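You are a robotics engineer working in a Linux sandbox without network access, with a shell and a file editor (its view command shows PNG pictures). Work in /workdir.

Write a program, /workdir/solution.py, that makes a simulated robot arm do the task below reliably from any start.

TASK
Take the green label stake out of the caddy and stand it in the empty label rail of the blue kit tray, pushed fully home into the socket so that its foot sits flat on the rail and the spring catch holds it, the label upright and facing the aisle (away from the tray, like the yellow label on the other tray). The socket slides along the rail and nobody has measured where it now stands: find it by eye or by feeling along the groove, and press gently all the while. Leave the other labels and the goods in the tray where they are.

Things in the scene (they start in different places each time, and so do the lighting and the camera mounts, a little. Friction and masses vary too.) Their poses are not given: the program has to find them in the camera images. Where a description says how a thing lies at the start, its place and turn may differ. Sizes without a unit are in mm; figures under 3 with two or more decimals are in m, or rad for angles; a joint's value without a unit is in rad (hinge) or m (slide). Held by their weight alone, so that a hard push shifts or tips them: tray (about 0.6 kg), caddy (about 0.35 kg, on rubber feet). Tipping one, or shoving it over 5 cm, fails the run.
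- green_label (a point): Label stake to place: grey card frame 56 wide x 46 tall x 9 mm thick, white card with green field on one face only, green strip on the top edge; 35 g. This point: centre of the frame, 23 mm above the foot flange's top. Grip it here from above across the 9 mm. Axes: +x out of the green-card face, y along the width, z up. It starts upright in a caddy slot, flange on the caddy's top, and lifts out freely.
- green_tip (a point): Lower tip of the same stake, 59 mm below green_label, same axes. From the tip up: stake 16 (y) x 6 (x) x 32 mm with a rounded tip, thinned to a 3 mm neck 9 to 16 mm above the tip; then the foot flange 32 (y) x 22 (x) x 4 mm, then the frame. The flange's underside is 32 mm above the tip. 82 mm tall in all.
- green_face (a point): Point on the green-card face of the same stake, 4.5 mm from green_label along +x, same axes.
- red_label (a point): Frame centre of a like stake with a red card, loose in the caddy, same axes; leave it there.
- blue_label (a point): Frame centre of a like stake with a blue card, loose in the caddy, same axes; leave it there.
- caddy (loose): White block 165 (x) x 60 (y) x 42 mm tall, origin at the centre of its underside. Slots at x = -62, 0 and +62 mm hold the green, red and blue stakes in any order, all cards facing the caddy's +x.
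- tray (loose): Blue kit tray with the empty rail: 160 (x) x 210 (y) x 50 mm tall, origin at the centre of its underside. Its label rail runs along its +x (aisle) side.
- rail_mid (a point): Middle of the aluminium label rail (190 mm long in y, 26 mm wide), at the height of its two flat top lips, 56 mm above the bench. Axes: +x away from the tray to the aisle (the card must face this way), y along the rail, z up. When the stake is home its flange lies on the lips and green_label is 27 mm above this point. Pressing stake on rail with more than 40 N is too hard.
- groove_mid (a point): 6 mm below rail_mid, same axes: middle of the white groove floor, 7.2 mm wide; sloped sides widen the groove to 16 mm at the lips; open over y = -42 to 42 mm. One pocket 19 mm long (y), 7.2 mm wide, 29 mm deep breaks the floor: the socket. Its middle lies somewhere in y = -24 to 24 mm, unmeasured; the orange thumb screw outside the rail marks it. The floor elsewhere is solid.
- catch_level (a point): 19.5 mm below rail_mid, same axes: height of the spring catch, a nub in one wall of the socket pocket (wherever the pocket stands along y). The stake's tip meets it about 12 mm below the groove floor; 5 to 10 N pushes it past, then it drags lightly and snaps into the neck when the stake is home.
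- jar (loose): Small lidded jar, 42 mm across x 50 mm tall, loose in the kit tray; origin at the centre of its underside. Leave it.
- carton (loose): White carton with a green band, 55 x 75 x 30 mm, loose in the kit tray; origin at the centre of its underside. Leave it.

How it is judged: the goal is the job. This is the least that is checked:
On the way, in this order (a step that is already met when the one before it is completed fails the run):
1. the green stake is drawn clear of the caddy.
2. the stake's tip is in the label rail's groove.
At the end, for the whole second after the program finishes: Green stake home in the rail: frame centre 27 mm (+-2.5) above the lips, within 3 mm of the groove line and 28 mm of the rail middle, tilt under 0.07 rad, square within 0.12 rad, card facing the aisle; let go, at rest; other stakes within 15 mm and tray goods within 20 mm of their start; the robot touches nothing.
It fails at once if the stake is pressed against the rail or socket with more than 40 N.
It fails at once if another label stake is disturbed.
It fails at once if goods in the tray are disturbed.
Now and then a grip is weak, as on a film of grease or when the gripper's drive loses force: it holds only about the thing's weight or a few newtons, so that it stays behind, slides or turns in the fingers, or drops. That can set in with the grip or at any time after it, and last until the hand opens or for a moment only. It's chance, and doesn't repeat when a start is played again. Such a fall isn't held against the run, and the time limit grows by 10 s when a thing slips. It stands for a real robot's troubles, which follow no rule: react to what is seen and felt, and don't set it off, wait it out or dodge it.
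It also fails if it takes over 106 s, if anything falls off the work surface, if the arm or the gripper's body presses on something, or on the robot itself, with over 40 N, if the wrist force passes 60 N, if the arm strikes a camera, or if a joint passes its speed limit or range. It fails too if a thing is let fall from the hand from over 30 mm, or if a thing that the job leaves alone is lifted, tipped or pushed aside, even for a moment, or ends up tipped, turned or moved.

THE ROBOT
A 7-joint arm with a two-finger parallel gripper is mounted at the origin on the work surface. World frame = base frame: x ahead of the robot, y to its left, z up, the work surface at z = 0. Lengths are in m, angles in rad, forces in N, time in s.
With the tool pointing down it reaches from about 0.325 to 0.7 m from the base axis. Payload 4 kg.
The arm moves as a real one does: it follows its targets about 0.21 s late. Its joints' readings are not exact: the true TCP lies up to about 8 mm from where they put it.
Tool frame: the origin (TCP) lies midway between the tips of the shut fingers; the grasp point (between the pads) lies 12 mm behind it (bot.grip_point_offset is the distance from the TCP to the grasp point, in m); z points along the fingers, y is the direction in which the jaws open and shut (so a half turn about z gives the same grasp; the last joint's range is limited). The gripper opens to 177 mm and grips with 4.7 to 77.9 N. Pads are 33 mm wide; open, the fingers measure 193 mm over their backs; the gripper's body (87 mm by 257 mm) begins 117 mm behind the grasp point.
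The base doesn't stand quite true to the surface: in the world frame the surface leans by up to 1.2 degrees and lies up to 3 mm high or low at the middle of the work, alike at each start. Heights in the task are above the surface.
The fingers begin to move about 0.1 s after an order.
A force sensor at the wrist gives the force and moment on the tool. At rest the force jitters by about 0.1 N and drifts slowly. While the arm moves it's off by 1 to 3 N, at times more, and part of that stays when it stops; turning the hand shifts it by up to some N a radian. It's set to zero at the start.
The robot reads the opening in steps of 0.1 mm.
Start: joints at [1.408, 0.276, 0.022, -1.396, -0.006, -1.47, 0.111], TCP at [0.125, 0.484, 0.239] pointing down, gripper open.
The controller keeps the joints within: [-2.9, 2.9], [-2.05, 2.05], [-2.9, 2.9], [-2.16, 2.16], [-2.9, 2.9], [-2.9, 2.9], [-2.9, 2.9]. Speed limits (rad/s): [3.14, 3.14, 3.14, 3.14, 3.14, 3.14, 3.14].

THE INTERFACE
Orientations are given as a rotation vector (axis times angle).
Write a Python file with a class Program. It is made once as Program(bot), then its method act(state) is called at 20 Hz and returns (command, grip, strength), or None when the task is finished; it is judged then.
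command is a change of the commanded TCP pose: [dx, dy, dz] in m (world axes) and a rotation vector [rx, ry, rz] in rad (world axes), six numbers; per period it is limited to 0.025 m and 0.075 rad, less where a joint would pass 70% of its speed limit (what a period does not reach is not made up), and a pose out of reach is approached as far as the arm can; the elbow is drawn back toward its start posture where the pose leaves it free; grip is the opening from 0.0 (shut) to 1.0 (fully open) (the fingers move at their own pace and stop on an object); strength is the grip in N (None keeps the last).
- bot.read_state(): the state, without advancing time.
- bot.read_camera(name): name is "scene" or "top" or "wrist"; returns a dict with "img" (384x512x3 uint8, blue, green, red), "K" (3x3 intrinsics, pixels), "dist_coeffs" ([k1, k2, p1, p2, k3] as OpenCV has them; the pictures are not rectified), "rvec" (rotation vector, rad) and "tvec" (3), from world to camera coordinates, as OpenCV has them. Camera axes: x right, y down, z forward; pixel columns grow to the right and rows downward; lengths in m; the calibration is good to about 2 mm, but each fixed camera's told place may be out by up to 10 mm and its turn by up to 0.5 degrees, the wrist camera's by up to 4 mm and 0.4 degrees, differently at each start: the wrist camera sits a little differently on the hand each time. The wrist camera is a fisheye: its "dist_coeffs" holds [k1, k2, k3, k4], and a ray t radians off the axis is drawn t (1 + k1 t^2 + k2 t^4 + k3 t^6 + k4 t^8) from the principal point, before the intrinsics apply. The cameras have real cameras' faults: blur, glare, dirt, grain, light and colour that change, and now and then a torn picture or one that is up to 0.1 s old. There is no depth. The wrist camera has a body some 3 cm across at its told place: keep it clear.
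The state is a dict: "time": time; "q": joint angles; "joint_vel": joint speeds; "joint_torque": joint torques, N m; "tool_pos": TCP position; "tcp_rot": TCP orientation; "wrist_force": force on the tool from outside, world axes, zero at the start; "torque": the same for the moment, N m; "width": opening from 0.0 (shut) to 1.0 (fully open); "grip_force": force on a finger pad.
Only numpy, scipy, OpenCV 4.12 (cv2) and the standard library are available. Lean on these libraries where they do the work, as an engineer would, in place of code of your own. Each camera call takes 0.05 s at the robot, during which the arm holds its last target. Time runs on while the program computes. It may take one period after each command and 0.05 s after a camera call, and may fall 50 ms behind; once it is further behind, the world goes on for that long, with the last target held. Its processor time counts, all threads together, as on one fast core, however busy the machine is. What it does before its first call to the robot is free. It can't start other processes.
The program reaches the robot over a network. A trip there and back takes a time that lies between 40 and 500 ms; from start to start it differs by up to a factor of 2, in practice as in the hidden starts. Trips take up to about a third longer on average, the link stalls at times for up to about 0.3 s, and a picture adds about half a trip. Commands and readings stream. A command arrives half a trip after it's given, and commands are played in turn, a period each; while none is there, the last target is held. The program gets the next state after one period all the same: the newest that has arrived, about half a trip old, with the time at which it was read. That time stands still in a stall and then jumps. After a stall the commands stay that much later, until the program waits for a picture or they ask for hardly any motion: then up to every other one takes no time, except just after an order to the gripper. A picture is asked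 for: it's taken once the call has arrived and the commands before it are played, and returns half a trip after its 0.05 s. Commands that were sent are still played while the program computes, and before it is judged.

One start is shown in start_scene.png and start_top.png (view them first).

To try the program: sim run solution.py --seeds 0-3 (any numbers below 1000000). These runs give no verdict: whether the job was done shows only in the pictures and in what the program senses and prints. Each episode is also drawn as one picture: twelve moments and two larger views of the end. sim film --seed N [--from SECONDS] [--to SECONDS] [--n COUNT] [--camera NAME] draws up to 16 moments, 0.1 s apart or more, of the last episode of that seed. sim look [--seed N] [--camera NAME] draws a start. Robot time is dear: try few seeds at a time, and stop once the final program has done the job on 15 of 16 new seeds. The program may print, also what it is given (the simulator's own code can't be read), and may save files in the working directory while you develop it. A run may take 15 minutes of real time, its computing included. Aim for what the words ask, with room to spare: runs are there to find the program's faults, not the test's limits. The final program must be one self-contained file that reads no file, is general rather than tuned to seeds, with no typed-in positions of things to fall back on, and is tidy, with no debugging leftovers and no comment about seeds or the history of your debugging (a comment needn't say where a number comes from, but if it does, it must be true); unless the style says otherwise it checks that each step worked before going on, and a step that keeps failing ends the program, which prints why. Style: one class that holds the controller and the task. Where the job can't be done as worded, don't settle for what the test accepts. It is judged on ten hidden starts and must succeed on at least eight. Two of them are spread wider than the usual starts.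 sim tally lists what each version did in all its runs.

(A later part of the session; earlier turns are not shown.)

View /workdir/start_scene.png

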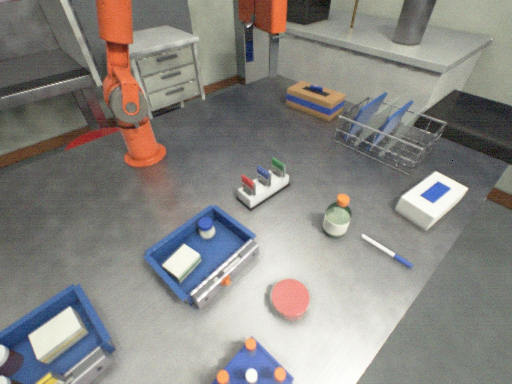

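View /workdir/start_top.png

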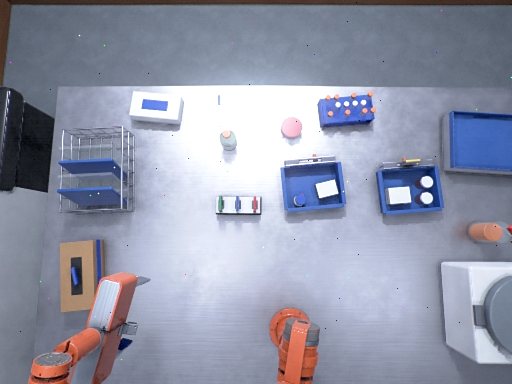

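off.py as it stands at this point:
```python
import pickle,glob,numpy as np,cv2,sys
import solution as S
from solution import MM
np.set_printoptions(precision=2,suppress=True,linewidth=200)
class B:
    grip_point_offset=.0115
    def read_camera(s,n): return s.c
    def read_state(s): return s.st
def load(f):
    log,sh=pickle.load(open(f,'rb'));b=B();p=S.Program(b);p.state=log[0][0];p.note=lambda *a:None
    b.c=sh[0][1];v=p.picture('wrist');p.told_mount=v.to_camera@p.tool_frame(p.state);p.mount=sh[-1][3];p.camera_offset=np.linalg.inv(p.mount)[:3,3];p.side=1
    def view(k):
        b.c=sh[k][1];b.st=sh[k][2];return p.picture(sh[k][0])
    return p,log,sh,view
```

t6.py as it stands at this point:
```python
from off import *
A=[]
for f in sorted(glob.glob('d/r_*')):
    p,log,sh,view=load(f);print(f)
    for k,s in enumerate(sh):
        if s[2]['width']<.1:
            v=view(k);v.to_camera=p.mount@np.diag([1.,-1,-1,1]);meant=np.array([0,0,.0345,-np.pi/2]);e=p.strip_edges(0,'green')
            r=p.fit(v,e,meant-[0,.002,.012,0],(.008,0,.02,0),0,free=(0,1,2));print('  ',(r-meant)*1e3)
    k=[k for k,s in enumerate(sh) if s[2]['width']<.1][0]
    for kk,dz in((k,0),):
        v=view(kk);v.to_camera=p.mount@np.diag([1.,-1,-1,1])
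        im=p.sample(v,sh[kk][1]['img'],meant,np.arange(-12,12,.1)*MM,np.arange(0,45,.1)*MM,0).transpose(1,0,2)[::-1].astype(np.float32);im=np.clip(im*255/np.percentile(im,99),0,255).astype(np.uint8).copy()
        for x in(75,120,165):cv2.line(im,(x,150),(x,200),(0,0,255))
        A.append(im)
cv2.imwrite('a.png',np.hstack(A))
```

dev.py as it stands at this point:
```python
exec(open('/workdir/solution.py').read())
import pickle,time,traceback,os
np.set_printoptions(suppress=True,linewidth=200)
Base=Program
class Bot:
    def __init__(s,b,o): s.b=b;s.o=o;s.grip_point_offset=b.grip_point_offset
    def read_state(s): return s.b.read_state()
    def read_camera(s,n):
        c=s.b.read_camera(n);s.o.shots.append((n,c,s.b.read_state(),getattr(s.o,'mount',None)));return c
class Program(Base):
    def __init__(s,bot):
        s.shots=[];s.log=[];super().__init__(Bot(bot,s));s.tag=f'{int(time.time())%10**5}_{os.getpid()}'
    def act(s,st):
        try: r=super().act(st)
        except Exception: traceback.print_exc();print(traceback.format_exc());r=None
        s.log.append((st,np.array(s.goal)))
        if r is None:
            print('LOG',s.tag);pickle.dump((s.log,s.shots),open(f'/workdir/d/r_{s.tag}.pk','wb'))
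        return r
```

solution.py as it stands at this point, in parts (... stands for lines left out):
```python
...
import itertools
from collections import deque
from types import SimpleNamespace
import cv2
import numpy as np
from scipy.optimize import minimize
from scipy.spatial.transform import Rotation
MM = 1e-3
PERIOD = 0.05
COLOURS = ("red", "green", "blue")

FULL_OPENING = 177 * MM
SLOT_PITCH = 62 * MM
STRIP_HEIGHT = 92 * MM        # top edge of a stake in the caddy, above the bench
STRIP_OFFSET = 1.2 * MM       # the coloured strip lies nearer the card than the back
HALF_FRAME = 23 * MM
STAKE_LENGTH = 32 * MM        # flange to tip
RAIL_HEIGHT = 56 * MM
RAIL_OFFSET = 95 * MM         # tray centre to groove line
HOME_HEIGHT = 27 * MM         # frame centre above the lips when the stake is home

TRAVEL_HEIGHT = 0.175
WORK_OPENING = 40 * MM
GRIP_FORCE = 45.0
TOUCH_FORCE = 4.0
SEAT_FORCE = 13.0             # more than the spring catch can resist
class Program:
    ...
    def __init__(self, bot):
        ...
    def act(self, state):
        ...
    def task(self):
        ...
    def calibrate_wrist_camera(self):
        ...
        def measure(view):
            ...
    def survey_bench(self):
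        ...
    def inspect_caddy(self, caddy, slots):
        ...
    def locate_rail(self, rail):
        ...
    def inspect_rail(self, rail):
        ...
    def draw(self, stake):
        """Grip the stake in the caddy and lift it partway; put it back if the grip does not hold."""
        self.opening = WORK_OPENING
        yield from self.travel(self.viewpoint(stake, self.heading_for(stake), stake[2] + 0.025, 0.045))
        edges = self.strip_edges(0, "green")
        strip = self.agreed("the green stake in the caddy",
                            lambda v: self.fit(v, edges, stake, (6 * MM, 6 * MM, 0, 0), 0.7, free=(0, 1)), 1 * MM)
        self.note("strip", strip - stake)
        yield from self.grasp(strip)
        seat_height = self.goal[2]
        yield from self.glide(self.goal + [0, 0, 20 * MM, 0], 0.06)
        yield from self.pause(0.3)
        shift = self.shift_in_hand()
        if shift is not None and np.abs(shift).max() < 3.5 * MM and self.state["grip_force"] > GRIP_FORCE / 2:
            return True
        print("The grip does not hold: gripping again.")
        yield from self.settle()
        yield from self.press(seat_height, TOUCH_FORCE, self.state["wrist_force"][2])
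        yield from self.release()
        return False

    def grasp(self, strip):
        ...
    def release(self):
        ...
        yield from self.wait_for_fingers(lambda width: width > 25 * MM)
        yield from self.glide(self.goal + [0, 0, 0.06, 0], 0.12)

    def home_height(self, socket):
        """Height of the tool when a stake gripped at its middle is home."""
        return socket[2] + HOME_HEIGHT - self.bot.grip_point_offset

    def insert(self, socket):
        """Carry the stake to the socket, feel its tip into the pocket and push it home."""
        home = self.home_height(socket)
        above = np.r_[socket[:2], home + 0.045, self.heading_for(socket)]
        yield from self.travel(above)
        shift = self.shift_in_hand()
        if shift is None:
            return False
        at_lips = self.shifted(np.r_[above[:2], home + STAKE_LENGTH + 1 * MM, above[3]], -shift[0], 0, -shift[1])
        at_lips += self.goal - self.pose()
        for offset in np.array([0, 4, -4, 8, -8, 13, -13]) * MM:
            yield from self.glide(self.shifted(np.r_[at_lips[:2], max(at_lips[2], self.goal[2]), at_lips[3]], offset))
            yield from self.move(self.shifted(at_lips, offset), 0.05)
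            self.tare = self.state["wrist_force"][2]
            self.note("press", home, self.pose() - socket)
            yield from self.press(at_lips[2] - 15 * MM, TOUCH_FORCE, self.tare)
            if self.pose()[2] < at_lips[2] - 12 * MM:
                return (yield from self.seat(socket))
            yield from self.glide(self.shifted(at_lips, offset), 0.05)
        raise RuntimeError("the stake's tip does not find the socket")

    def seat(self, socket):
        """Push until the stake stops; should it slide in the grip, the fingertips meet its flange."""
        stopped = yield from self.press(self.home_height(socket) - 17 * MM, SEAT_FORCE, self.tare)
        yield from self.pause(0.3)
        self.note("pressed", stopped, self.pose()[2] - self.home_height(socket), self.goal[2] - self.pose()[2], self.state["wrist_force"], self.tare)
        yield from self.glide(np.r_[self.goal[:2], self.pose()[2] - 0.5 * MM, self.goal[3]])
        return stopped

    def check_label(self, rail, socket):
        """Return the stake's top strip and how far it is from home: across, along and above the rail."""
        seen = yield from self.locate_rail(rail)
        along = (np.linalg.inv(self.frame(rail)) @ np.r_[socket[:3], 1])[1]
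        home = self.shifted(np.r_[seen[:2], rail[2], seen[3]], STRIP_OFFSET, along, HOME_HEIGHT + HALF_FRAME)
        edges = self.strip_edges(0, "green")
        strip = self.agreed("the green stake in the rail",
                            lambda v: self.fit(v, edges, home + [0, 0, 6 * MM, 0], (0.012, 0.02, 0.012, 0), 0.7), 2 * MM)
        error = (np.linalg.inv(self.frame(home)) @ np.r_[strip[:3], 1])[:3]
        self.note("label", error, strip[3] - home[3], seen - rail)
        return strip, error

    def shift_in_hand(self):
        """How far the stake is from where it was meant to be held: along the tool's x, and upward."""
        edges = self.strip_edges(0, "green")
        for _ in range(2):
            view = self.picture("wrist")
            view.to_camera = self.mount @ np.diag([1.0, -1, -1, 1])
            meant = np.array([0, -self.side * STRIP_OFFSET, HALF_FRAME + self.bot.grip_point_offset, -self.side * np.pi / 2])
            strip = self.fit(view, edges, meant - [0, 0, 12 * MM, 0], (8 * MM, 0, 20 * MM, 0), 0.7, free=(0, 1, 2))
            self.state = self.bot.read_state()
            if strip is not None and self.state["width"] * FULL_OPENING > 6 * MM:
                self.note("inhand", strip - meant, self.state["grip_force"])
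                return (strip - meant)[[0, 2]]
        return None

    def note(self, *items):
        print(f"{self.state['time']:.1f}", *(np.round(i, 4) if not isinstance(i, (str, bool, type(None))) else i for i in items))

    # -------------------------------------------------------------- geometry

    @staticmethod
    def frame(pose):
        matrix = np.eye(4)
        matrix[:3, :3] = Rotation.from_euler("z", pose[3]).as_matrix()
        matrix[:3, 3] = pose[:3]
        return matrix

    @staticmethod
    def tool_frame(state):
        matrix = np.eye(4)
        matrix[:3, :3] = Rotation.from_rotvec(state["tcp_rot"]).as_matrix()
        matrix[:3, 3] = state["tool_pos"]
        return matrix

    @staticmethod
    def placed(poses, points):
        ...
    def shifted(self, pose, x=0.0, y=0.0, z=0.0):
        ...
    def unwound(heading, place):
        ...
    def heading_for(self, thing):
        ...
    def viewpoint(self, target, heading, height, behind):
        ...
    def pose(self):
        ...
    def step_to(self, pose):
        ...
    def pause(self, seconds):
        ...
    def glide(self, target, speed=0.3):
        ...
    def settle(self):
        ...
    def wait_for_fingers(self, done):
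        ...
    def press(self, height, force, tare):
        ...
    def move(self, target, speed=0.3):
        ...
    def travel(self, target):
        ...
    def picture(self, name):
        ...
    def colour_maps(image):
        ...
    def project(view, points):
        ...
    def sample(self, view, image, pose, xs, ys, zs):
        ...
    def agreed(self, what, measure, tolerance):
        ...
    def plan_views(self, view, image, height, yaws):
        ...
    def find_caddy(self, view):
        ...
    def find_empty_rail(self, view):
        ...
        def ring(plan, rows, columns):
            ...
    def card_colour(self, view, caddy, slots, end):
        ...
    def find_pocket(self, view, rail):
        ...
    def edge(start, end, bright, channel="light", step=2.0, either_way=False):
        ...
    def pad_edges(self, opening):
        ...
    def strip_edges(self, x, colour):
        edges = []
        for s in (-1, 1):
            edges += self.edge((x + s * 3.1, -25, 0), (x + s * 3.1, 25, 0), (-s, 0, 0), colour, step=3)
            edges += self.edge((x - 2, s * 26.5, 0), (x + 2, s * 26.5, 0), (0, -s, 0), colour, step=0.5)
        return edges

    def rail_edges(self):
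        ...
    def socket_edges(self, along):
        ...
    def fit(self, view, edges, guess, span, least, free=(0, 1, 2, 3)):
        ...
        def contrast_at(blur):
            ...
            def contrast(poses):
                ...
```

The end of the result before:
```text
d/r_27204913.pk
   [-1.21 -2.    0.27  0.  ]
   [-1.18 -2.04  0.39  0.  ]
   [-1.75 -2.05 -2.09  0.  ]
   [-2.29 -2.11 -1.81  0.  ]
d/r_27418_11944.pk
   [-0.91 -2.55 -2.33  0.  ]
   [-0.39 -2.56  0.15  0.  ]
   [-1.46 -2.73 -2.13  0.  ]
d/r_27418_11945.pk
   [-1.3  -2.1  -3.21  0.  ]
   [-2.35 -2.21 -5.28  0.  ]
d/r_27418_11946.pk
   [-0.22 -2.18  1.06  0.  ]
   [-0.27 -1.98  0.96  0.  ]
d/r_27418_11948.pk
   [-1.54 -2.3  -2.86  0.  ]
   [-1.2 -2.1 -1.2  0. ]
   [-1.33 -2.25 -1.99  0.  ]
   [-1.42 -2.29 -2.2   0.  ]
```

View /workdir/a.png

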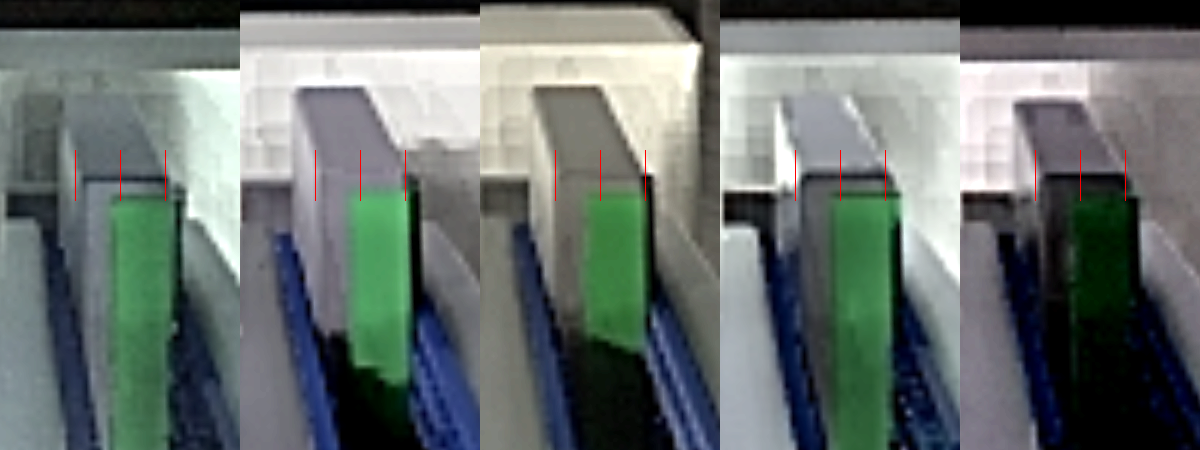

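```bash
cd /workdir; cat > t7.py <<'E'
from off import *
from scipy.spatial.transform import Rotation as R
for f in sys.argv[1:]:
    log,sh=pickle.load(open(f,'rb'));print(f)
    L=[(s,g) for s,g in log if s['width']<.1 and s['tool_pos'][1]<.05 and s['tool_pos'][2]<.107]
    if not L: continue
    i0=max(i for i,(s,g) in enumerate(L) if s['tool_pos'][2]>.098);f0=L[i0][0]['wrist_force'];p0=L[i0][0]['tool_pos'];T=R.from_rotvec(L[i0][0]['tcp_rot']).as_matrix()
    for s,g in L[i0::6]: print(f"  {s['time']:.1f} z={s['tool_pos'][2]*1e3:.1f}",T.T@(s['tool_pos']-p0)[:3]*[1e3,1e3,0],T.T@(s['wrist_force']-f0),round(s['grip_force']))
E
python3 t7.py d/r_27418_1194[456].pk
```

```text
d/r_27418_11944.pk
  44.5 z=98.4 [0. 0. 0.] [0. 0. 0.] 45
  44.8 z=96.4 [ 0.02 -0.04  0.  ] [-0.08  0.37 -0.01] 45
  45.1 z=94.5 [ 0.02 -0.06  0.  ] [-0.23  0.48  0.33] 45
  45.4 z=92.7 [ 0.01 -0.03  0.  ] [0.16 0.54 0.13] 45
  45.7 z=90.9 [-0.01 -0.02  0.  ] [ 0.17  0.08 -1.05] 45
  46.0 z=88.8 [-0.86 -0.18  0.  ] [-0.41  0.24 -0.37] 45
  46.3 z=87.5 [-0.8  -0.22  0.  ] [-0.76  0.15 -0.35] 45
  46.6 z=85.4 [-0.81 -0.29  0.  ] [-1.14  0.27 -0.3 ] 45
  46.9 z=83.7 [-0.43 -0.1   0.  ] [-1.27  0.55 -0.5 ] 45
  47.2 z=81.8 [-0.02 -0.05  0.  ] [-1.29  0.23 -0.42] 45
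  47.5 z=79.9 [ 0.02 -0.05  0.  ] [-1.21  0.44 -0.25] 45
  47.8 z=78.4 [0.03 0.52 0.  ] [-1.39  1.14 -1.96] 45
  48.1 z=76.8 [0.06 0.82 0.  ] [-0.94  1.85 -3.94] 45
  48.4 z=75.0 [0.36 0.26 0.  ] [-0.64  2.26 -3.95] 45
  48.7 z=72.8 [ 0.52 -0.13  0.  ] [-1.03  1.62 -2.58] 45
  49.0 z=70.9 [ 0.54 -0.12  0.  ] [-0.65  1.78 -2.27] 45
  49.3 z=68.9 [ 0.56 -0.12  0.  ] [-0.99  1.33 -2.47] 45
  49.6 z=66.5 [ 0.88 -0.67  0.  ] [-0.72  1.02  0.01] 45
  49.9 z=65.3 [ 0.79 -0.66  0.  ] [ 0.47  0.4  -3.86] 45
  50.2 z=64.9 [0.74 0.02 0.  ] [  1.78  -0.61 -10.29] 45
  50.5 z=64.8 [0.72 0.2  0.  ] [  2.57  -1.08 -13.52] 45
  50.8 z=64.7 [0.67 0.26 0.  ] [  3.25  -1.21 -15.34] 45
d/r_27418_11945.pk
  33.3 z=98.2 [0. 0. 0.] [0. 0. 0.] 45
  33.6 z=96.8 [-0.01  0.01  0.  ] [-0.09 -0.01 -0.2 ] 45
  33.9 z=95.2 [0.01 0.   0.  ] [-0.43  0.01  0.06] 45
  34.2 z=93.8 [-0.01  0.04  0.  ] [ 0.02  0.18 -1.19] 45
  34.5 z=93.3 [-0.05  0.02  0.  ] [ 0.33  0.23 -7.13] 45
  34.8 z=93.0 [-0.08  0.11  0.  ] [  0.36  -0.84 -11.15] 45
  35.1 z=92.8 [-0.07  0.37  0.  ] [  0.31  -1.07 -12.39] 45
  35.4 z=92.7 [-0.07  0.73  0.  ] [  0.33  -0.75 -13.05] 45
  35.7 z=92.5 [-0.07  1.12  0.  ] [  0.39  -0.08 -13.61] 45
d/r_27418_11946.pk
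  32.2 z=98.5 [0. 0. 0.] [0. 0. 0.] 45
  32.5 z=96.8 [-0.01 -0.01  0.  ] [ 0.33 -0.11  0.46] 45
  32.8 z=94.6 [ 0.01 -0.04  0.  ] [ 0.36 -0.05 -0.27] 45
  33.1 z=92.8 [-0.   -0.04  0.  ] [ 0.23  0.02 -0.04] 45
  33.4 z=91.0 [ 0.01 -0.03  0.  ] [ 0.38  0.37 -0.02] 45
  33.7 z=88.8 [-0.65 -0.19  0.  ] [-0.31  0.45 -0.26] 45
  34.0 z=87.3 [-0.64 -0.06  0.  ] [-0.53  0.41 -0.22] 45
  34.3 z=85.2 [-0.62 -0.07  0.  ] [-0.76  0.34 -0.3 ] 45
  34.6 z=83.4 [-0.62 -0.08  0.  ] [-0.56  0.26 -0.64] 45
  34.9 z=81.6 [-0.55 -0.05  0.  ] [-1.25  0.17 -0.35] 45
  35.2 z=79.7 [-0.16 -0.04  0.  ] [-1.19  0.37 -0.59] 45
  35.5 z=78.1 [-0.04  0.43  0.  ] [-1.26  0.57 -1.21] 45
  35.8 z=76.7 [-0.04  0.54  0.  ] [-0.92  0.46 -4.51] 45
  36.1 z=74.8 [-0.01  0.51  0.  ] [-0.79  1.65 -3.85] 45
  36.4 z=72.6 [0.28 0.1  0.  ] [-1.06  2.27 -2.67] 45
  36.7 z=70.9 [0.29 0.07 0.  ] [-0.54  2.4  -2.24] 45
  37.0 z=68.9 [ 0.36 -0.06  0.  ] [-0.35  2.5  -1.94] 45
  37.3 z=66.3 [ 1.01 -1.14  0.  ] [-0.19  0.38 -0.19] 45
  37.6 z=65.2 [ 1.02 -1.13  0.  ] [-0.18  0.12 -3.52] 45
  37.9 z=64.8 [ 1.05 -0.42  0.  ] [-0.39 -1.81 -9.55] 45
  38.2 z=64.7 [ 1.04 -0.3   0.  ] [ -0.19  -2.28 -12.44] 45
  38.5 z=64.6 [ 1.04 -0.21  0.  ] [  0.3   -2.5  -13.87] 45
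```

```bash
cd /workdir; cat > t8.py <<'E'
from off import *
A=[];C=[]
def nrm(im): im=im.astype(np.float32);return np.clip(im*255/np.percentile(im,99),0,255).astype(np.uint8).copy()
for f in sorted(glob.glob('d/r_*')):
    p,log,sh,view=load(f);print(f)
    k=[k for k,s in enumerate(sh) if s[2]['width']<.1][0]-(2 if '27204913' in f else 1)
    v=view(k);p.state=sh[k][2];t=p.pose();g=p.shifted(t,.045,.0155,-.025);g[3]-=np.pi/2
    st=p.fit(v,p.strip_edges(0,'green'),g,(.006,.006,0,0),0,free=(0,1))
    e=[]
    for s in(-1,1):
        for q in(-1,1): e+=p.edge((q*6.5,s*16,0),(q*10.5,s*16,0),(0,s,0),step=.4)
        e+=p.edge((s*11,-14,0),(s*11,14,0),(s,0,0))
    g2=p.shifted(st,-.0012,0,-.046);fl=p.fit(v,e,g2,(.002,.004,0,0),0,free=(0,1))
    print('  flange',(np.linalg.inv(p.frame(g2))@np.r_[fl[:3],1])[:2]*1e3, 'heading',t[3])
    im=nrm(p.sample(v,sh[k][1]['img'],g2,np.arange(-20,20,.125)*MM,np.arange(-40,40,.125)*MM,0).transpose(1,0,2)[::-1]);cv2.rectangle(im,(72,192),(248,448),(0,0,255));A.append(im)
    k=k-2;v=view(k);p.state=sh[k][2];t=p.pose();g=p.shifted(t,p.camera_offset[0],0,-.055);g[3]-=np.pi/2
    im=nrm(p.sample(v,sh[k][1]['img'],g,np.arange(-20,20,.125)*MM,np.arange(-40,40,.125)*MM,-.006).transpose(1,0,2)[::-1]);cv2.rectangle(im,(131,244),(189,396),(0,0,255));C.append(im)
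cv2.imwrite('a.png',np.vstack([np.hstack(A),np.hstack(C)]))
E
python3 t8.py
```

View /workdir/a.png

```text
d/r_27204913.pk
  flange [-1.07  0.96] heading -0.4972293078969834
d/r_27418_11944.pk
  flange [-1.34  0.36] heading -0.04763842908250382
d/r_27418_11945.pk
  flange [-0.64  0.45] heading 0.28241621169096964
d/r_27418_11946.pk
  flange [-1.81  0.62] heading 0.39299091331455305
d/r_27418_11948.pk
  flange [-1.59  0.45] heading -0.07775722265342688
```

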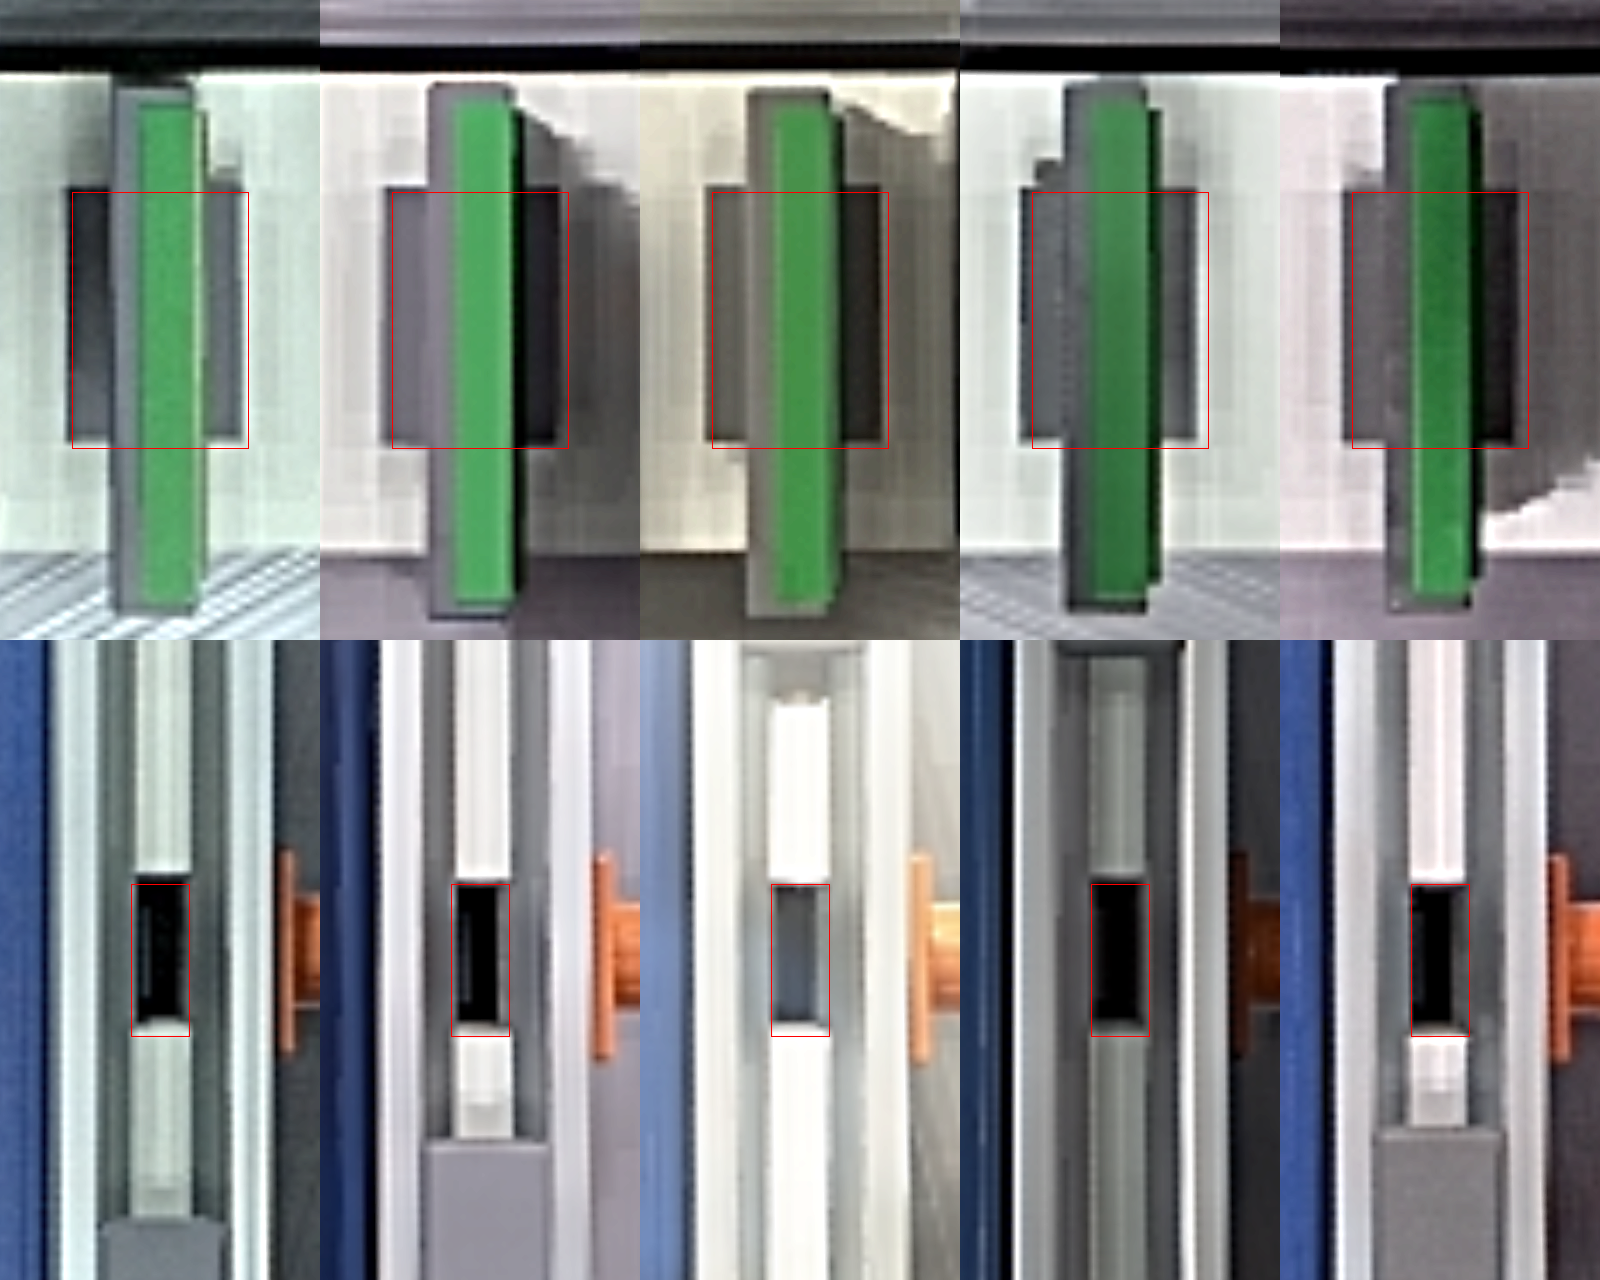

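```bash
cd /workdir; python3 - <<'E'
s=open('solution.py').read()
def between(a,b,new):
    global s
    i=s.index(a);j=s.index(b,i);s=s[:i]+new+s[j:]
def rep(a,b):
    global s
    assert s.count(a)==1,a
    s=s.replace(a,b)
rep('STRIP_OFFSET = 1.2 * MM       # the coloured strip lies nearer the card than the back','STRIP_OFFSET = 2.1 * MM       # the coloured strip lies nearer the card than the back')
rep('s * 26.5, 0), (x + 2, s * 26.5','s * 26.3, 0), (x + 2, s * 26.3')
rep('(x + s * 3.1, -25, 0), (x + s * 3.1, 25, 0)','(x + s * 3.4, -25, 0), (x + s * 3.4, 25, 0)')
rep('''        self.note("strip", strip - stake)
''','''        self.tip_lean = self.measure_lean(self.view, strip)
        self.note("strip", strip - stake, self.tip_lean)
''')
rep("np.abs(shift).max() < 3.5 * MM and","not shift.any() and")
between('    def insert','    def seat','''    def insert(self, socket):
        """Carry the stake to the socket, feel its tip into the pocket and push it home."""
        home = self.home_height(socket)
        above = np.r_[socket[:2], home + 0.045, self.heading_for(socket)]
        yield from self.travel(above)
        above += self.goal - self.pose()
        for offset in np.array([0, -4, 4, -8, 8, -12, 12]) * MM:
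            shift = self.shift_in_hand()
            if shift is None:
                return False
            at_lips = self.shifted(np.r_[above[:2], home + STAKE_LENGTH, above[3]],
                                   offset - self.tip_lean - shift[0], 0, -shift[1])
            yield from self.glide(np.r_[at_lips[:2], max(at_lips[2], self.goal[2]), at_lips[3]])
            yield from self.move(at_lips, 0.05)
            self.tare = self.state["wrist_force"][2]
            self.note("press", home, self.pose() - socket)
            yield from self.press(at_lips[2] - 19 * MM, TOUCH_FORCE, self.tare)
            self.note("touch", at_lips[2] - self.pose()[2])
            if at_lips[2] - self.pose()[2] > 12.5 * MM:
                stopped = yield from self.seat(socket)
                shift = self.shift_in_hand()
                if shift is None or self.pose()[2] + shift[1] - home < 19 * MM:
                    return stopped
            yield from self.glide(at_lips, 0.05)
        raise RuntimeError("the stake's tip does not find the socket")

''')
between('    def shift_in_hand','    def note','''    def shift_in_hand(self):
        """How far the stake has slid in the grip, along the tool's x and upward; None if it is gone."""
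        edges = self.strip_edges(0, "green")
        meant = np.array([0, -self.side * STRIP_OFFSET, HALF_FRAME + self.bot.grip_point_offset, -self.side * np.pi / 2])
        for _ in range(2):
            view = self.picture("wrist")
            view.to_camera = self.mount @ np.diag([1.0, -1, -1, 1])
            strip = self.fit(view, edges, meant - [0, 0, 12 * MM, 0], (8 * MM, 0, 24 * MM, 0), 0.55, free=(0, 1, 2))
            self.state = self.bot.read_state()
            if strip is not None and self.state["width"] * FULL_OPENING > 6 * MM:
                shift = (strip - meant)[[0, 2]]
                self.note("inhand", strip - meant, self.state["grip_force"])
                return shift if np.any(np.abs(shift) > [3.5 * MM, 6 * MM]) else np.zeros(2)
        return None

    def measure_lean(self, view, strip):
        """How far along the tool's x the tip lies from under the strip, going by the flange."""
        edges = []
        for s in (-1, 1):
            edges += self.edge((s * 11, -14, 0), (s * 11, 14, 0), (s, 0, 0))
            for wing in (-1, 1):
                edges += self.edge((wing * 7, s * 16, 0), (wing * 10.5, s * 16, 0), (0, s, 0), step=0.4)
        upright = self.shifted(strip, -STRIP_OFFSET, 0, -2 * HALF_FRAME)
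        flange = self.fit(view, edges, upright, (2 * MM, 2 * MM, 0, 0), 0.7, free=(0, 1))
        if flange is None:
            return 0.0
        return self.side * self.relative(flange, upright)[1] * STAKE_HEIGHT / (2 * HALF_FRAME)

''')
rep('STAKE_LENGTH =','STAKE_HEIGHT = 82 * MM\nSTAKE_LENGTH =')
rep("(np.linalg.inv(self.frame(rail)) @ np.r_[socket[:3], 1])[1]","self.relative(socket, rail)[1]")
rep("(np.linalg.inv(self.frame(home)) @ np.r_[strip[:3], 1])[:3]","self.relative(strip, home)")
rep('''    @staticmethod
    def unwound''','''    def relative(self, pose, base):
        """Position of a pose in the axes of another."""
        return self.frame(base)[:3, :3].T @ (pose - base)[:3]

    @staticmethod
    def unwound''')
open('solution.py','w').write(s)
E
python3 t6.py; sim run dev.py --seeds 5-6 | grep -v "  fit.* \(1.0\|0.9[0-9]*\)$"
```

```text
d/r_27204913.pk
   [-1.05 -2.16  0.15  0.  ]
   [-1.04 -2.23  0.18  0.  ]
   [-1.19 -1.87 -0.61  0.  ]
   [-2.25 -2.21 -2.48  0.  ]
d/r_27418_11944.pk
   [-0.51 -2.38 -1.14  0.  ]
   [ 0.11 -2.24  1.55  0.  ]
   [-0.81 -2.51 -0.29  0.  ]
d/r_27418_11945.pk
   [-1.69 -2.18 -3.58  0.  ]
   [-1.8  -2.07 -3.77  0.  ]
d/r_27418_11946.pk
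   [ 0.22 -2.07  2.22  0.  ]
   [ 0.25 -1.93  2.5   0.  ]
d/r_27418_11948.pk
   [-1.1  -2.22 -1.63  0.  ]
   [-0.95 -2.11 -1.01  0.  ]
   [-1.1  -2.24 -1.7   0.  ]
   [-1.08 -2.24 -1.54  0.  ]
seed 5: ran (48.53 s, 1.38 s of it while the program computed)
  peaks (forces smoothed over 0.04 s; joint_speed as a share of its limit): {'wrist_N': 17.17, 'joint_speed': 0.57}
  printed:
    0.0 rails [ 0.     20.3471]
    8.2 faces 0.0107 0.2511 -1 [0.4777 0.3554 0.0907 1.4927] [0.4792 0.3562 0.0914 1.4895]
    12.9 pocket -0.021 -0.0215
    15.8 rail [ 0.5307 -0.0358  0.053   6.1584] -0.021 [ 0.0003 -0.0009  0.      0.    ]
    21.4 strip [0.0009 0.0006 0.     0.    ] 0.0013
    25.8 grasp [ 0.0001 -0.0002 -0.0002 -0.0004] 8.872 44.8309 [ 1.8343 -0.9889  1.8528]
    26.7   fit [-0.0011 -0.0022  0.0328 -1.5708] 1.3016 0.8125
    27.2 inhand [-0.0011 -0.0001 -0.0017  0.    ] 44.9528
    32.1 inhand [-0.0011 -0.0001 -0.0017  0.    ] 44.9531
    33.4 press 0.0685 [-0.0002 -0.0012  0.048  -4.7128]
    36.9 touch 0.0161
    41.1 pressed True -0.0022 -0.0033 [-2.5857  0.9892 15.9633] -0.4888
    41.8 inhand [-0.0011 -0.0003 -0.0019  0.    ] 44.937
    44.6 label [ 0.0002 -0.0016 -0.    ] -0.0047 [-0.0012  0.0002 -0.0009 -0.0031]
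    The green label is home in the rail.
    LOG 27642_18055
seed 6: ran (53.28 s, 1.27 s of it while the program computed)
  peaks (forces smoothed over 0.04 s; joint_speed as a share of its limit): {'wrist_N': 15.44, 'joint_speed': 0.42}
  printed:
    0.0 rails [ 0.     26.4006]
    8.7 faces 0.0 0.2819 -1 [0.5299 0.39   0.0962 1.2256] [0.5284 0.3898 0.0919 1.2258]
    14.6   fit [ 0.6867 -0.1762  0.0533  6.2115] 1.8206 0.8991
    14.6 pocket 0.0225 0.0225
    17.4   fit [ 0.6885 -0.1535  0.0533  6.2112] 1.952 0.8582
    17.4   fit [ 0.6883 -0.1536  0.0533  6.2112] 1.9831 0.8209
    17.4 rail [ 0.6867 -0.1762  0.0533  6.2112] 0.0225 [0.0001 0.0002 0.     0.    ]
    24.5 strip [0.0003 0.0006 0.     0.    ] 0.0018
    28.8 grasp [ 0.     -0.0001 -0.0003 -0.0002] 8.872 44.9596 [ 1.2571 -4.1638  0.1431]
    29.7   fit [ 0.     -0.0024  0.035  -1.5708] 1.0566 0.8542
    30.2 inhand [ 0.     -0.0003  0.0005  0.    ] 44.959
    36.0   fit [-0.0003 -0.0023  0.0334 -1.5708] 1.1785 0.8333
    36.5 inhand [-0.0003 -0.0002 -0.0011  0.    ] 44.9589
    37.9 press 0.0688 [ 0.0012 -0.0022  0.048  -4.713 ]
    41.2 touch 0.0159
    45.8 pressed True -0.002 -0.0042 [-4.3091  2.2211 14.2096] -0.3937
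    45.9   fit [ 0.0002 -0.0023  0.0357 -1.5708] 1.2414 0.8333
    46.5 inhand [ 0.0002 -0.0002  0.0012  0.    ] 44.9444
    49.3 label [ 0.0003 -0.0015 -0.0027] 0.0015 [-0.     0.    -0.001 -0.002]
    The green label is home in the rail.
    LOG 27642_18056
seed 5 drawn, picture: /workdir/pics/film_24_5.png
seed 6 drawn, picture: /workdir/pics/film_24_6.png
2 run
```

```bash
cd /workdir; sim run dev.py --seeds 7-18 > o1.txt; grep -v "  fit.* \(1.0\|0.[89][0-9]*\)$" o1.txt | grep -v "drawn\|rails\|pocket\| grasp \| press "
```

```text
seed 7: ran (52.03 s, 1.38 s of it while the program computed)
  peaks (forces smoothed over 0.04 s; joint_speed as a share of its limit): {'wrist_N': 15.4, 'joint_speed': 0.44}
  printed:
    7.2 faces 1e-04 0.2231 -1 [0.3906 0.215  0.0889 1.54  ] [0.3918 0.2143 0.0929 1.5402]
    13.7 rail [ 0.6778 -0.1577  0.0544  6.1237] -0.009 [ 0.0001 -0.0004  0.      0.    ]
    19.1 strip [0.0009 0.0001 0.     0.    ] 0.0002
    24.0 inhand [-0.0009  0.0003 -0.0025  0.    ] 44.9824
    29.0 inhand [-0.0009  0.0003 -0.0025  0.    ] 44.9827
    32.9 touch 0.0163
    36.8 pressed True -0.0022 -0.0042 [-2.6394  1.593  14.3343] -0.1325
    37.4 inhand [-0.0009  0.0002 -0.0025  0.    ] 44.9779
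    39.9 label [ 0.0001 -0.0005 -0.0059] 0.0082 [-0.0015  0.0004 -0.0001 -0.0033]
    46.2 pressed True -0.0075 -0.0036 [-0.575   1.6258 14.6488] -0.1325
    48.9 label [ 0.0004 -0.0002 -0.0039] 0.0114 [-0.002   0.0005 -0.     -0.002 ]
    The green label is home in the rail.
    LOG 27700_21451
seed 8: ran (42.77 s, 1.15 s of it while the program computed)
  peaks (forces smoothed over 0.04 s; joint_speed as a share of its limit): {'wrist_N': 14.72, 'joint_speed': 0.44}
  printed:
    6.7 faces 0.0 0.5739 -1 [0.4251 0.3264 0.0908 1.7891] [0.426  0.3278 0.0925 1.7918]
    13.1 rail [ 0.6892 -0.1216  0.0538  0.1739] 0.017 [-0.0003  0.0008  0.      0.    ]
    18.8 strip [0.0004 0.0011 0.     0.    ] 0.0023
    23.7 inhand [-0.0007  0.0005 -0.0018  0.    ] 45.0001
    28.8 inhand [-0.0007  0.0006 -0.0018  0.    ] 45.0
    32.8 touch 0.0159
    36.4 pressed True -0.0003 -0.0041 [-0.6475  1.1067 14.126 ] -0.2456
    36.9 inhand [-0.0012  0.0003 -0.0039  0.    ] 45.0009
    39.6 label [ 0.0001 -0.002  -0.0027] 0.0067 [-0.0017 -0.0001  0.0001  0.0044]
    The green label is home in the rail.
    LOG 27700_21452
seed 9: ran (46.13 s, 1.24 s of it while the program computed)
  peaks (forces smoothed over 0.04 s; joint_speed as a share of its limit): {'wrist_N': 16.23, 'joint_speed': 0.56}
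  printed:
    7.8 faces 0.0 0.1777 -1 [0.4316 0.1852 0.0888 1.03  ] [0.4336 0.1845 0.0935 1.0309]
    14.8 rail [ 0.5914 -0.0983  0.0512  0.1683] 0.0105 [ 0.0002 -0.0002  0.      0.    ]
    20.4 strip [ 0.0009 -0.0001  0.      0.    ] 0.0011
    25.7 inhand [-0.0013 -0.0001 -0.0003  0.    ] 44.9291
    31.5 inhand [-0.0018 -0.0001 -0.0024  0.    ] 44.9293
    35.8 touch 0.0162
    39.3 pressed True -0.0002 -0.0034 [-3.9876  2.1088 14.5341] -0.4854
    39.9 inhand [-0.0018 -0.0002 -0.0025  0.    ] 44.9148
    42.6 label [-0.0004 -0.0016 -0.0009] 0.0053 [ 0.0009  0.0002  0.0002 -0.0012]
    The green label is home in the rail.
    LOG 27701_21454
seed 10: ran (71.72 s, 1.97 s of it while the program computed)
  peaks (forces smoothed over 0.04 s; joint_speed as a share of its limit): {'wrist_N': 15.59, 'joint_speed': 0.57}
  printed:
    7.3 faces 0.0082 0.2628 -1 [0.4114 0.19   0.0887 1.0442] [0.4139 0.1893 0.0925 1.0488]
    13.6 rail [ 0.5999 -0.1389  0.0517  6.0731] 0.0005 [ 0.0002 -0.0006  0.      0.    ]
    18.9 strip [ 0.0008 -0.      0.      0.    ] 0.0011
    23.8 inhand [-0.0014 -0.     -0.0005  0.    ] 44.9282
    28.5 inhand [-0.0014  0.     -0.0007  0.    ] 44.9286
    32.5 touch 0.0161
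    36.2 pressed True -0.0013 -0.0036 [-2.8522  1.2423 14.9642] -0.3433
    36.8 inhand [-0.0014  0.     -0.0006  0.    ] 44.9086
    39.3 label [ 0.0006 -0.0023 -0.0052] 0.0003 [-0.002   0.0004  0.0005  0.0014]
    46.1 pressed True -0.0064 -0.0041 [-0.9176  1.1312 13.9948] -0.3433
    48.8 label [ 0.0007 -0.0023 -0.0057] -0.0002 [-0.002   0.0004  0.0006  0.0012]
    55.5 pressed True -0.0068 -0.004 [-1.1122  0.9558 14.0378] -0.3433
    58.2 label [ 0.0008 -0.0023 -0.0056] 0.0007 [-0.0021  0.0004  0.0006  0.0005]
    65.8 pressed True -0.0111 -0.0037 [-1.0117  0.529  14.1193] -0.3433
    68.5 label [ 0.0002 -0.002  -0.0014] -0.0036 [-0.014   0.0034  0.0003  0.0039]
    The green label is home in the rail.
    LOG 27701_21453
seed 11: ran (48.16 s, 1.26 s of it while the program computed)
  peaks (forces smoothed over 0.04 s; joint_speed as a share of its limit): {'wrist_N': 15.83, 'joint_speed': 0.43}
  printed:
    8.8 faces 0.0027 0.4714 -1 [0.4286 0.1288 0.089  1.6807] [0.4297 0.1283 0.0938 1.6821]
    15.8 rail [ 0.671  -0.1508  0.0521  6.0003] -0.0165 [-0.0002 -0.0001  0.      0.    ]
    21.0 strip [0.0011 0.0005 0.     0.    ] 0.0014
    26.8 inhand [-0.0015  0.0001 -0.0039  0.    ] 44.9958
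    31.4 inhand [-0.0015  0.0002 -0.0038  0.    ] 44.996
    36.4 touch 0.0161
    40.5 pressed True 0.0006 -0.0041 [-2.7585  1.7926 14.7473] 0.1116
    41.3 inhand [-0.0015  0.0002 -0.0038  0.    ] 44.995
    44.1 label [ 0.0002 -0.0026 -0.0034] 0.0129 [-0.0014  0.0009  0.0008  0.0008]
    The green label is home in the rail.
    LOG 27744_25777
seed 12: ran (77.15 s, 1.87 s of it while the program computed)
  peaks (forces smoothed over 0.04 s; joint_speed as a share of its limit): {'wrist_N': 17.54, 'joint_speed': 0.53}
  printed:
    8.4 faces 0.0003 0.3886 -1 [0.5063 0.1252 0.0896 1.6559] [0.508  0.1244 0.0966 1.6583]
    14.7 rail [ 0.5225 -0.1497  0.0523  6.0975] -0.0075 [ 0.0002 -0.0005  0.      0.    ]
    19.7 strip [0.0003 0.0002 0.     0.    ] 0.0008
    24.7   fit [-0.0005 -0.002   0.0348 -1.5708] 1.2149 0.7708
    25.2 inhand [-0.0005  0.0001  0.0003  0.    ] 44.973
    29.7 inhand [-0.001   0.     -0.0022  0.    ] 44.9733
    34.2 touch 0.0162
    38.1 pressed True -0.0026 -0.0034 [-2.984   1.8096 16.2202] -0.226
    38.8 inhand [-0.001   0.     -0.0021  0.    ] 45.0114
    41.5 label [-0.0001 -0.001  -0.0055] -0.0033 [-0.0019  0.0003  0.0008 -0.0018]
    48.9 pressed True -0.0066 -0.0045 [-1.0677  1.753  14.5038] -0.226
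    51.8 label [-0.0003 -0.0007 -0.0048] -0.0018 [-0.0025  0.0003  0.0004 -0.002 ]
    59.3 pressed True -0.0059 -0.0045 [-1.2858  1.521  14.3691] -0.226
    62.2 label [-0.0002 -0.0006 -0.0048] 0.0097 [-0.0031  0.0002  0.0004 -0.0036]
    70.5 pressed True -0.0129 -0.0034 [-0.9451  0.7189 14.9133] -0.226
    73.4 label [-0.0004 -0.     -0.0045] -0.0025 [-0.0043  0.0005  0.0005 -0.004 ]
    The green label is home in the rail.
    LOG 27750_26177
seed 13: ran (84.13 s, 1.93 s of it while the program computed)
  peaks (forces smoothed over 0.04 s; joint_speed as a share of its limit): {'wrist_N': 15.38, 'joint_speed': 0.54}
  printed:
    8.2 faces 0.0012 0.1423 -1 [0.5187 0.2333 0.0909 1.1342] [0.5199 0.2326 0.0952 1.1388]
    15.4 rail [ 0.6759 -0.0828  0.0545  6.1438] -0.0195 [ 0.0002 -0.0005  0.      0.    ]
    21.1 strip [0.0013 0.0003 0.     0.    ] 0.0005
    26.3   fit [-0.0014 -0.002   0.0325 -1.5708] 1.1277 0.7292
    26.9 inhand [-0.0014  0.0001 -0.002   0.    ] 44.9156
    32.1 inhand [-0.002   0.     -0.0046  0.    ] 44.9156
    36.7 touch 0.0162
    41.3 pressed True -0.0024 -0.0041 [-3.0777  1.5309 13.9932] -0.3645
    41.9 inhand [-0.0016  0.0002 -0.0027  0.    ] 44.896
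    44.6 label [ 0.0004 -0.002  -0.0086] 0.014 [ 0.0007  0.0002 -0.001   0.0024]
    51.6 pressed True -0.0099 -0.0039 [-0.3095  1.5384 14.1096] -0.3645
    54.5 label [ 0.0005 -0.0022 -0.0083] 0.0173 [ 0.0006  0.0004 -0.0018  0.0018]
    61.5 pressed True -0.0097 -0.0039 [-0.4718  1.0351 14.4627] -0.3645
    64.3 label [ 0.0006 -0.0021 -0.0082] 0.0179 [ 0.0005  0.0003 -0.0011  0.0019]
    71.3 pressed True -0.0096 -0.0038 [-0.4668  1.1334 14.5685] -0.3645
    74.1 label [ 0.0007 -0.0021 -0.0081] 0.016 [ 0.0004  0.0003 -0.0011  0.0021]
    81.1 pressed True -0.0095 -0.0038 [-0.9319  1.1407 14.6934] -0.3645
    Giving up: the stake does not go home in the socket
    LOG 27757_27081
seed 14: ran (53.72 s, 1.15 s of it while the program computed)
  peaks (forces smoothed over 0.04 s; joint_speed as a share of its limit): {'wrist_N': 15.72, 'joint_speed': 0.55}
  printed:
    8.9 faces 0.0002 0.2775 -1 [0.4561 0.2995 0.0907 1.2524] [0.4568 0.2988 0.0959 1.2517]
    17.2 rail [ 0.6931 -0.0579  0.0557  0.2237] 0.007 [ 0.0003 -0.0007  0.      0.    ]
    23.6 strip [0.0004 0.0003 0.     0.    ] 0.0008
    29.6 inhand [-0.0016 -0.0003 -0.0034  0.    ] 44.9421
    35.3 inhand [-0.0008 -0.0002 -0.0004  0.    ] 44.9421
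    40.5 touch 0.0162
    45.7 pressed True -0.0033 -0.0041 [-3.905   1.0229 13.8297] -0.7423
    46.5 inhand [-0.0011 -0.0004 -0.0009  0.    ] 44.924
    49.5 label [-0.0003 -0.0008 -0.0041] -0.0034 [-0.     -0.     -0.0001 -0.0003]
    The green label is home in the rail.
    LOG 27785_29854
seed 15: ran (43.1 s, 1.2 s of it while the program computed)
  peaks (forces smoothed over 0.04 s; joint_speed as a share of its limit): {'wrist_N': 8.15, 'joint_speed': 0.55}
  printed:
    Traceback (most recent call last):
      File "/workdir/dev.py", line 14, in act
        try: r=super().act(st)
               ~~~~~~~~~~~^^^^
      File "<string>", line 48, in act
      File "<string>", line 78, in task
      File "<string>", line 219, in seat
    AttributeError: 'Program' object has no attribute 'tare'. Did you mean: 'state'?
    8.4 faces 0.0005 0.4123 -1 [0.4378 0.1468 0.088  1.209 ] [0.4391 0.1473 0.0931 1.2122]
    15.4   fit [ 0.633  -0.1297  0.0525  6.0158] 1.7124 0.75
    15.4   fit [ 0.6331 -0.1295  0.0525  6.0158] 1.7668 0.7803
    15.4 rail [ 0.6317 -0.133   0.0525  6.0158] 0.004 [ 0.0002 -0.0004  0.      0.    ]
    20.7 strip [0.0009 0.0005 0.     0.    ] 0.0008
    26.4 inhand [-0.0006 -0.0002 -0.0013  0.    ] 44.95
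    30.6   fit [-0.0012 -0.0021  0.0333 -1.5708] 0.6464 0.4792
    31.2   fit [-0.0016 -0.0023  0.0316 -1.5708] 0.6561 0.5
    34.5 label [-0.0181  0.0011  0.0084] 0.0029 [-0.0001 -0.0001  0.001   0.0009]
    Traceback (most recent call last):
      File "/workdir/dev.py", line 14, in act
        try: r=super().act(st)
               ~~~~~~~~~~~^^^^
      File "<string>", line 48, in act
      File "<string>", line 78, in task
      File "<string>", line 219, in seat
    AttributeError: 'Program' object has no attribute 'tare'. Did you mean: 'state'?
    
    LOG 27793_30577
seed 16: ran (81.43 s, 1.87 s of it while the program computed)
  peaks (forces smoothed over 0.04 s; joint_speed as a share of its limit): {'wrist_N': 15.73, 'joint_speed': 0.33}
  printed:
    7.1 faces 1e-04 0.598 -1 [0.4055 0.4001 0.0905 2.2352] [0.4054 0.4014 0.0929 2.2376]
    14.0 rail [ 0.69   -0.022   0.0546  6.1965] 0.0055 [-0.0001 -0.0003  0.      0.    ]
    19.4 strip [0.0001 0.0013 0.     0.    ] 0.001
    24.7 inhand [-0.0013  0.0002 -0.0016  0.    ] 44.9913
    29.6 inhand [-0.0016  0.0001 -0.0037  0.    ] 44.9913
    34.0 touch 0.0161
    37.9 pressed True -0.0008 -0.0041 [-2.4947  1.2542 14.7057] -0.0484
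    38.5 inhand [-0.001   0.0003 -0.0021  0.    ] 45.0041
    41.2 label [-0.0008 -0.001  -0.0045] 0.0083 [-0.0016 -0.0001 -0.      0.001 ]
    48.1 pressed True -0.0059 -0.004 [-0.1337  1.2189 14.4819] -0.0484
    51.1 label [-0.0006 -0.0004 -0.0056] 0.0118 [-0.0026 -0.0002 -0.0011  0.0015]
    58.1 pressed True -0.0069 -0.004 [-0.288   1.019  14.6703] -0.0484
    61.0 label [-0.0006 -0.0008 -0.0048] 0.0138 [-0.0034  0.0002 -0.0002  0.0033]
    68.1 pressed True -0.0062 -0.0041 [-0.1867  0.8757 14.3044] -0.0484
    71.3 label [-0.0003 -0.0012 -0.0047] 0.008 [-0.0045  0.0005  0.      0.0047]
    78.5 pressed True -0.006 -0.0039 [-0.3728  1.3659 14.1415] -0.0484
    Giving up: the stake does not go home in the socket
    LOG 27841_2286
seed 17: ran (50.84 s, 1.27 s of it while the program computed)
  peaks (forces smoothed over 0.04 s; joint_speed as a share of its limit): {'wrist_N': 16.29, 'joint_speed': 0.52}
  printed:
    8.9 faces 0.0035 0.2985 -1 [0.5274 0.2237 0.0907 1.6425] [0.5285 0.2247 0.0907 1.6471]
    16.5 rail [ 0.6149 -0.1319  0.0529  6.2077] -0.0135 [ 0.0002 -0.0006  0.      0.    ]
    22.1 strip [0.0008 0.0007 0.     0.    ] 0.0014
    27.4   fit [-0.0004 -0.0017  0.0349 -1.5708] 1.2939 0.75
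    28.1 inhand [-0.0004  0.0004  0.0004  0.    ] 44.9503
    32.9 inhand [-0.0006  0.0004 -0.0003  0.    ] 44.9503
    37.9 touch 0.0158
    42.7 pressed True -0.0018 -0.0038 [-3.2728  2.3435 14.8838] 0.1326
    43.5 inhand [-0.0012  0.0003 -0.0017  0.    ] 44.9349
    46.6 label [ 0.0001 -0.0012 -0.0013] 0.0096 [-0.0018  0.     -0.0008 -0.0028]
    The green label is home in the rail.
    LOG 27841_2289
seed 18: ran (78.42 s, 1.97 s of it while the program computed)
  peaks (forces smoothed over 0.04 s; joint_speed as a share of its limit): {'wrist_N': 19.65, 'joint_speed': 0.37}
  printed:
    7.8 faces 0.0106 0.2186 -1 [0.471  0.3163 0.0914 2.1001] [0.4732 0.3171 0.095  2.1005]
    14.0 rail [ 0.4857 -0.1893  0.0582  6.0361] 0.0245 [-0.  0.  0.  0.]
    19.6 strip [0.0011 0.0008 0.     0.    ] 0.0013
    24.7 inhand [-0.0008 -0.     -0.002   0.    ] 44.9985
    29.6 inhand [-0.0007 -0.0001 -0.0019  0.    ] 44.9981
    33.8 touch 0.0162
    38.2 pressed True -0.0082 -0.0034 [-3.0662  2.0806 18.3138] 0.0537
    38.7 inhand [-0.0007 -0.0003 -0.0019  0.    ] 45.0181
    41.3 label [ 0.001  -0.0014 -0.0131] 0.0069 [-0.002   0.0007 -0.0001  0.0019]
    47.4 pressed False -0.0139 -0.0031 [-0.8671  0.4607  8.1093] 0.0537
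    50.1 label [ 0.0007 -0.0012 -0.0089] 0.0034 [-0.0019  0.0007 -0.      0.0029]
    57.0 pressed True -0.01 -0.0041 [-1.7685  1.016  15.5373] 0.0537
    59.7 label [ 0.001  -0.0011 -0.0097] -0.0007 [-0.0021  0.0008  0.0001  0.0042]
    66.6 pressed True -0.0107 -0.004 [-1.8001  1.6619 15.2448] 0.0537
    69.3 label [ 0.0011 -0.0007 -0.0132] 0.0021 [-0.0021  0.0008  0.      0.0047]
    75.5 pressed False -0.014 -0.0031 [-0.7519  1.064   8.1046] 0.0537
    Giving up: the stake does not go home in the socket
    LOG 27841_2292
12 run
```

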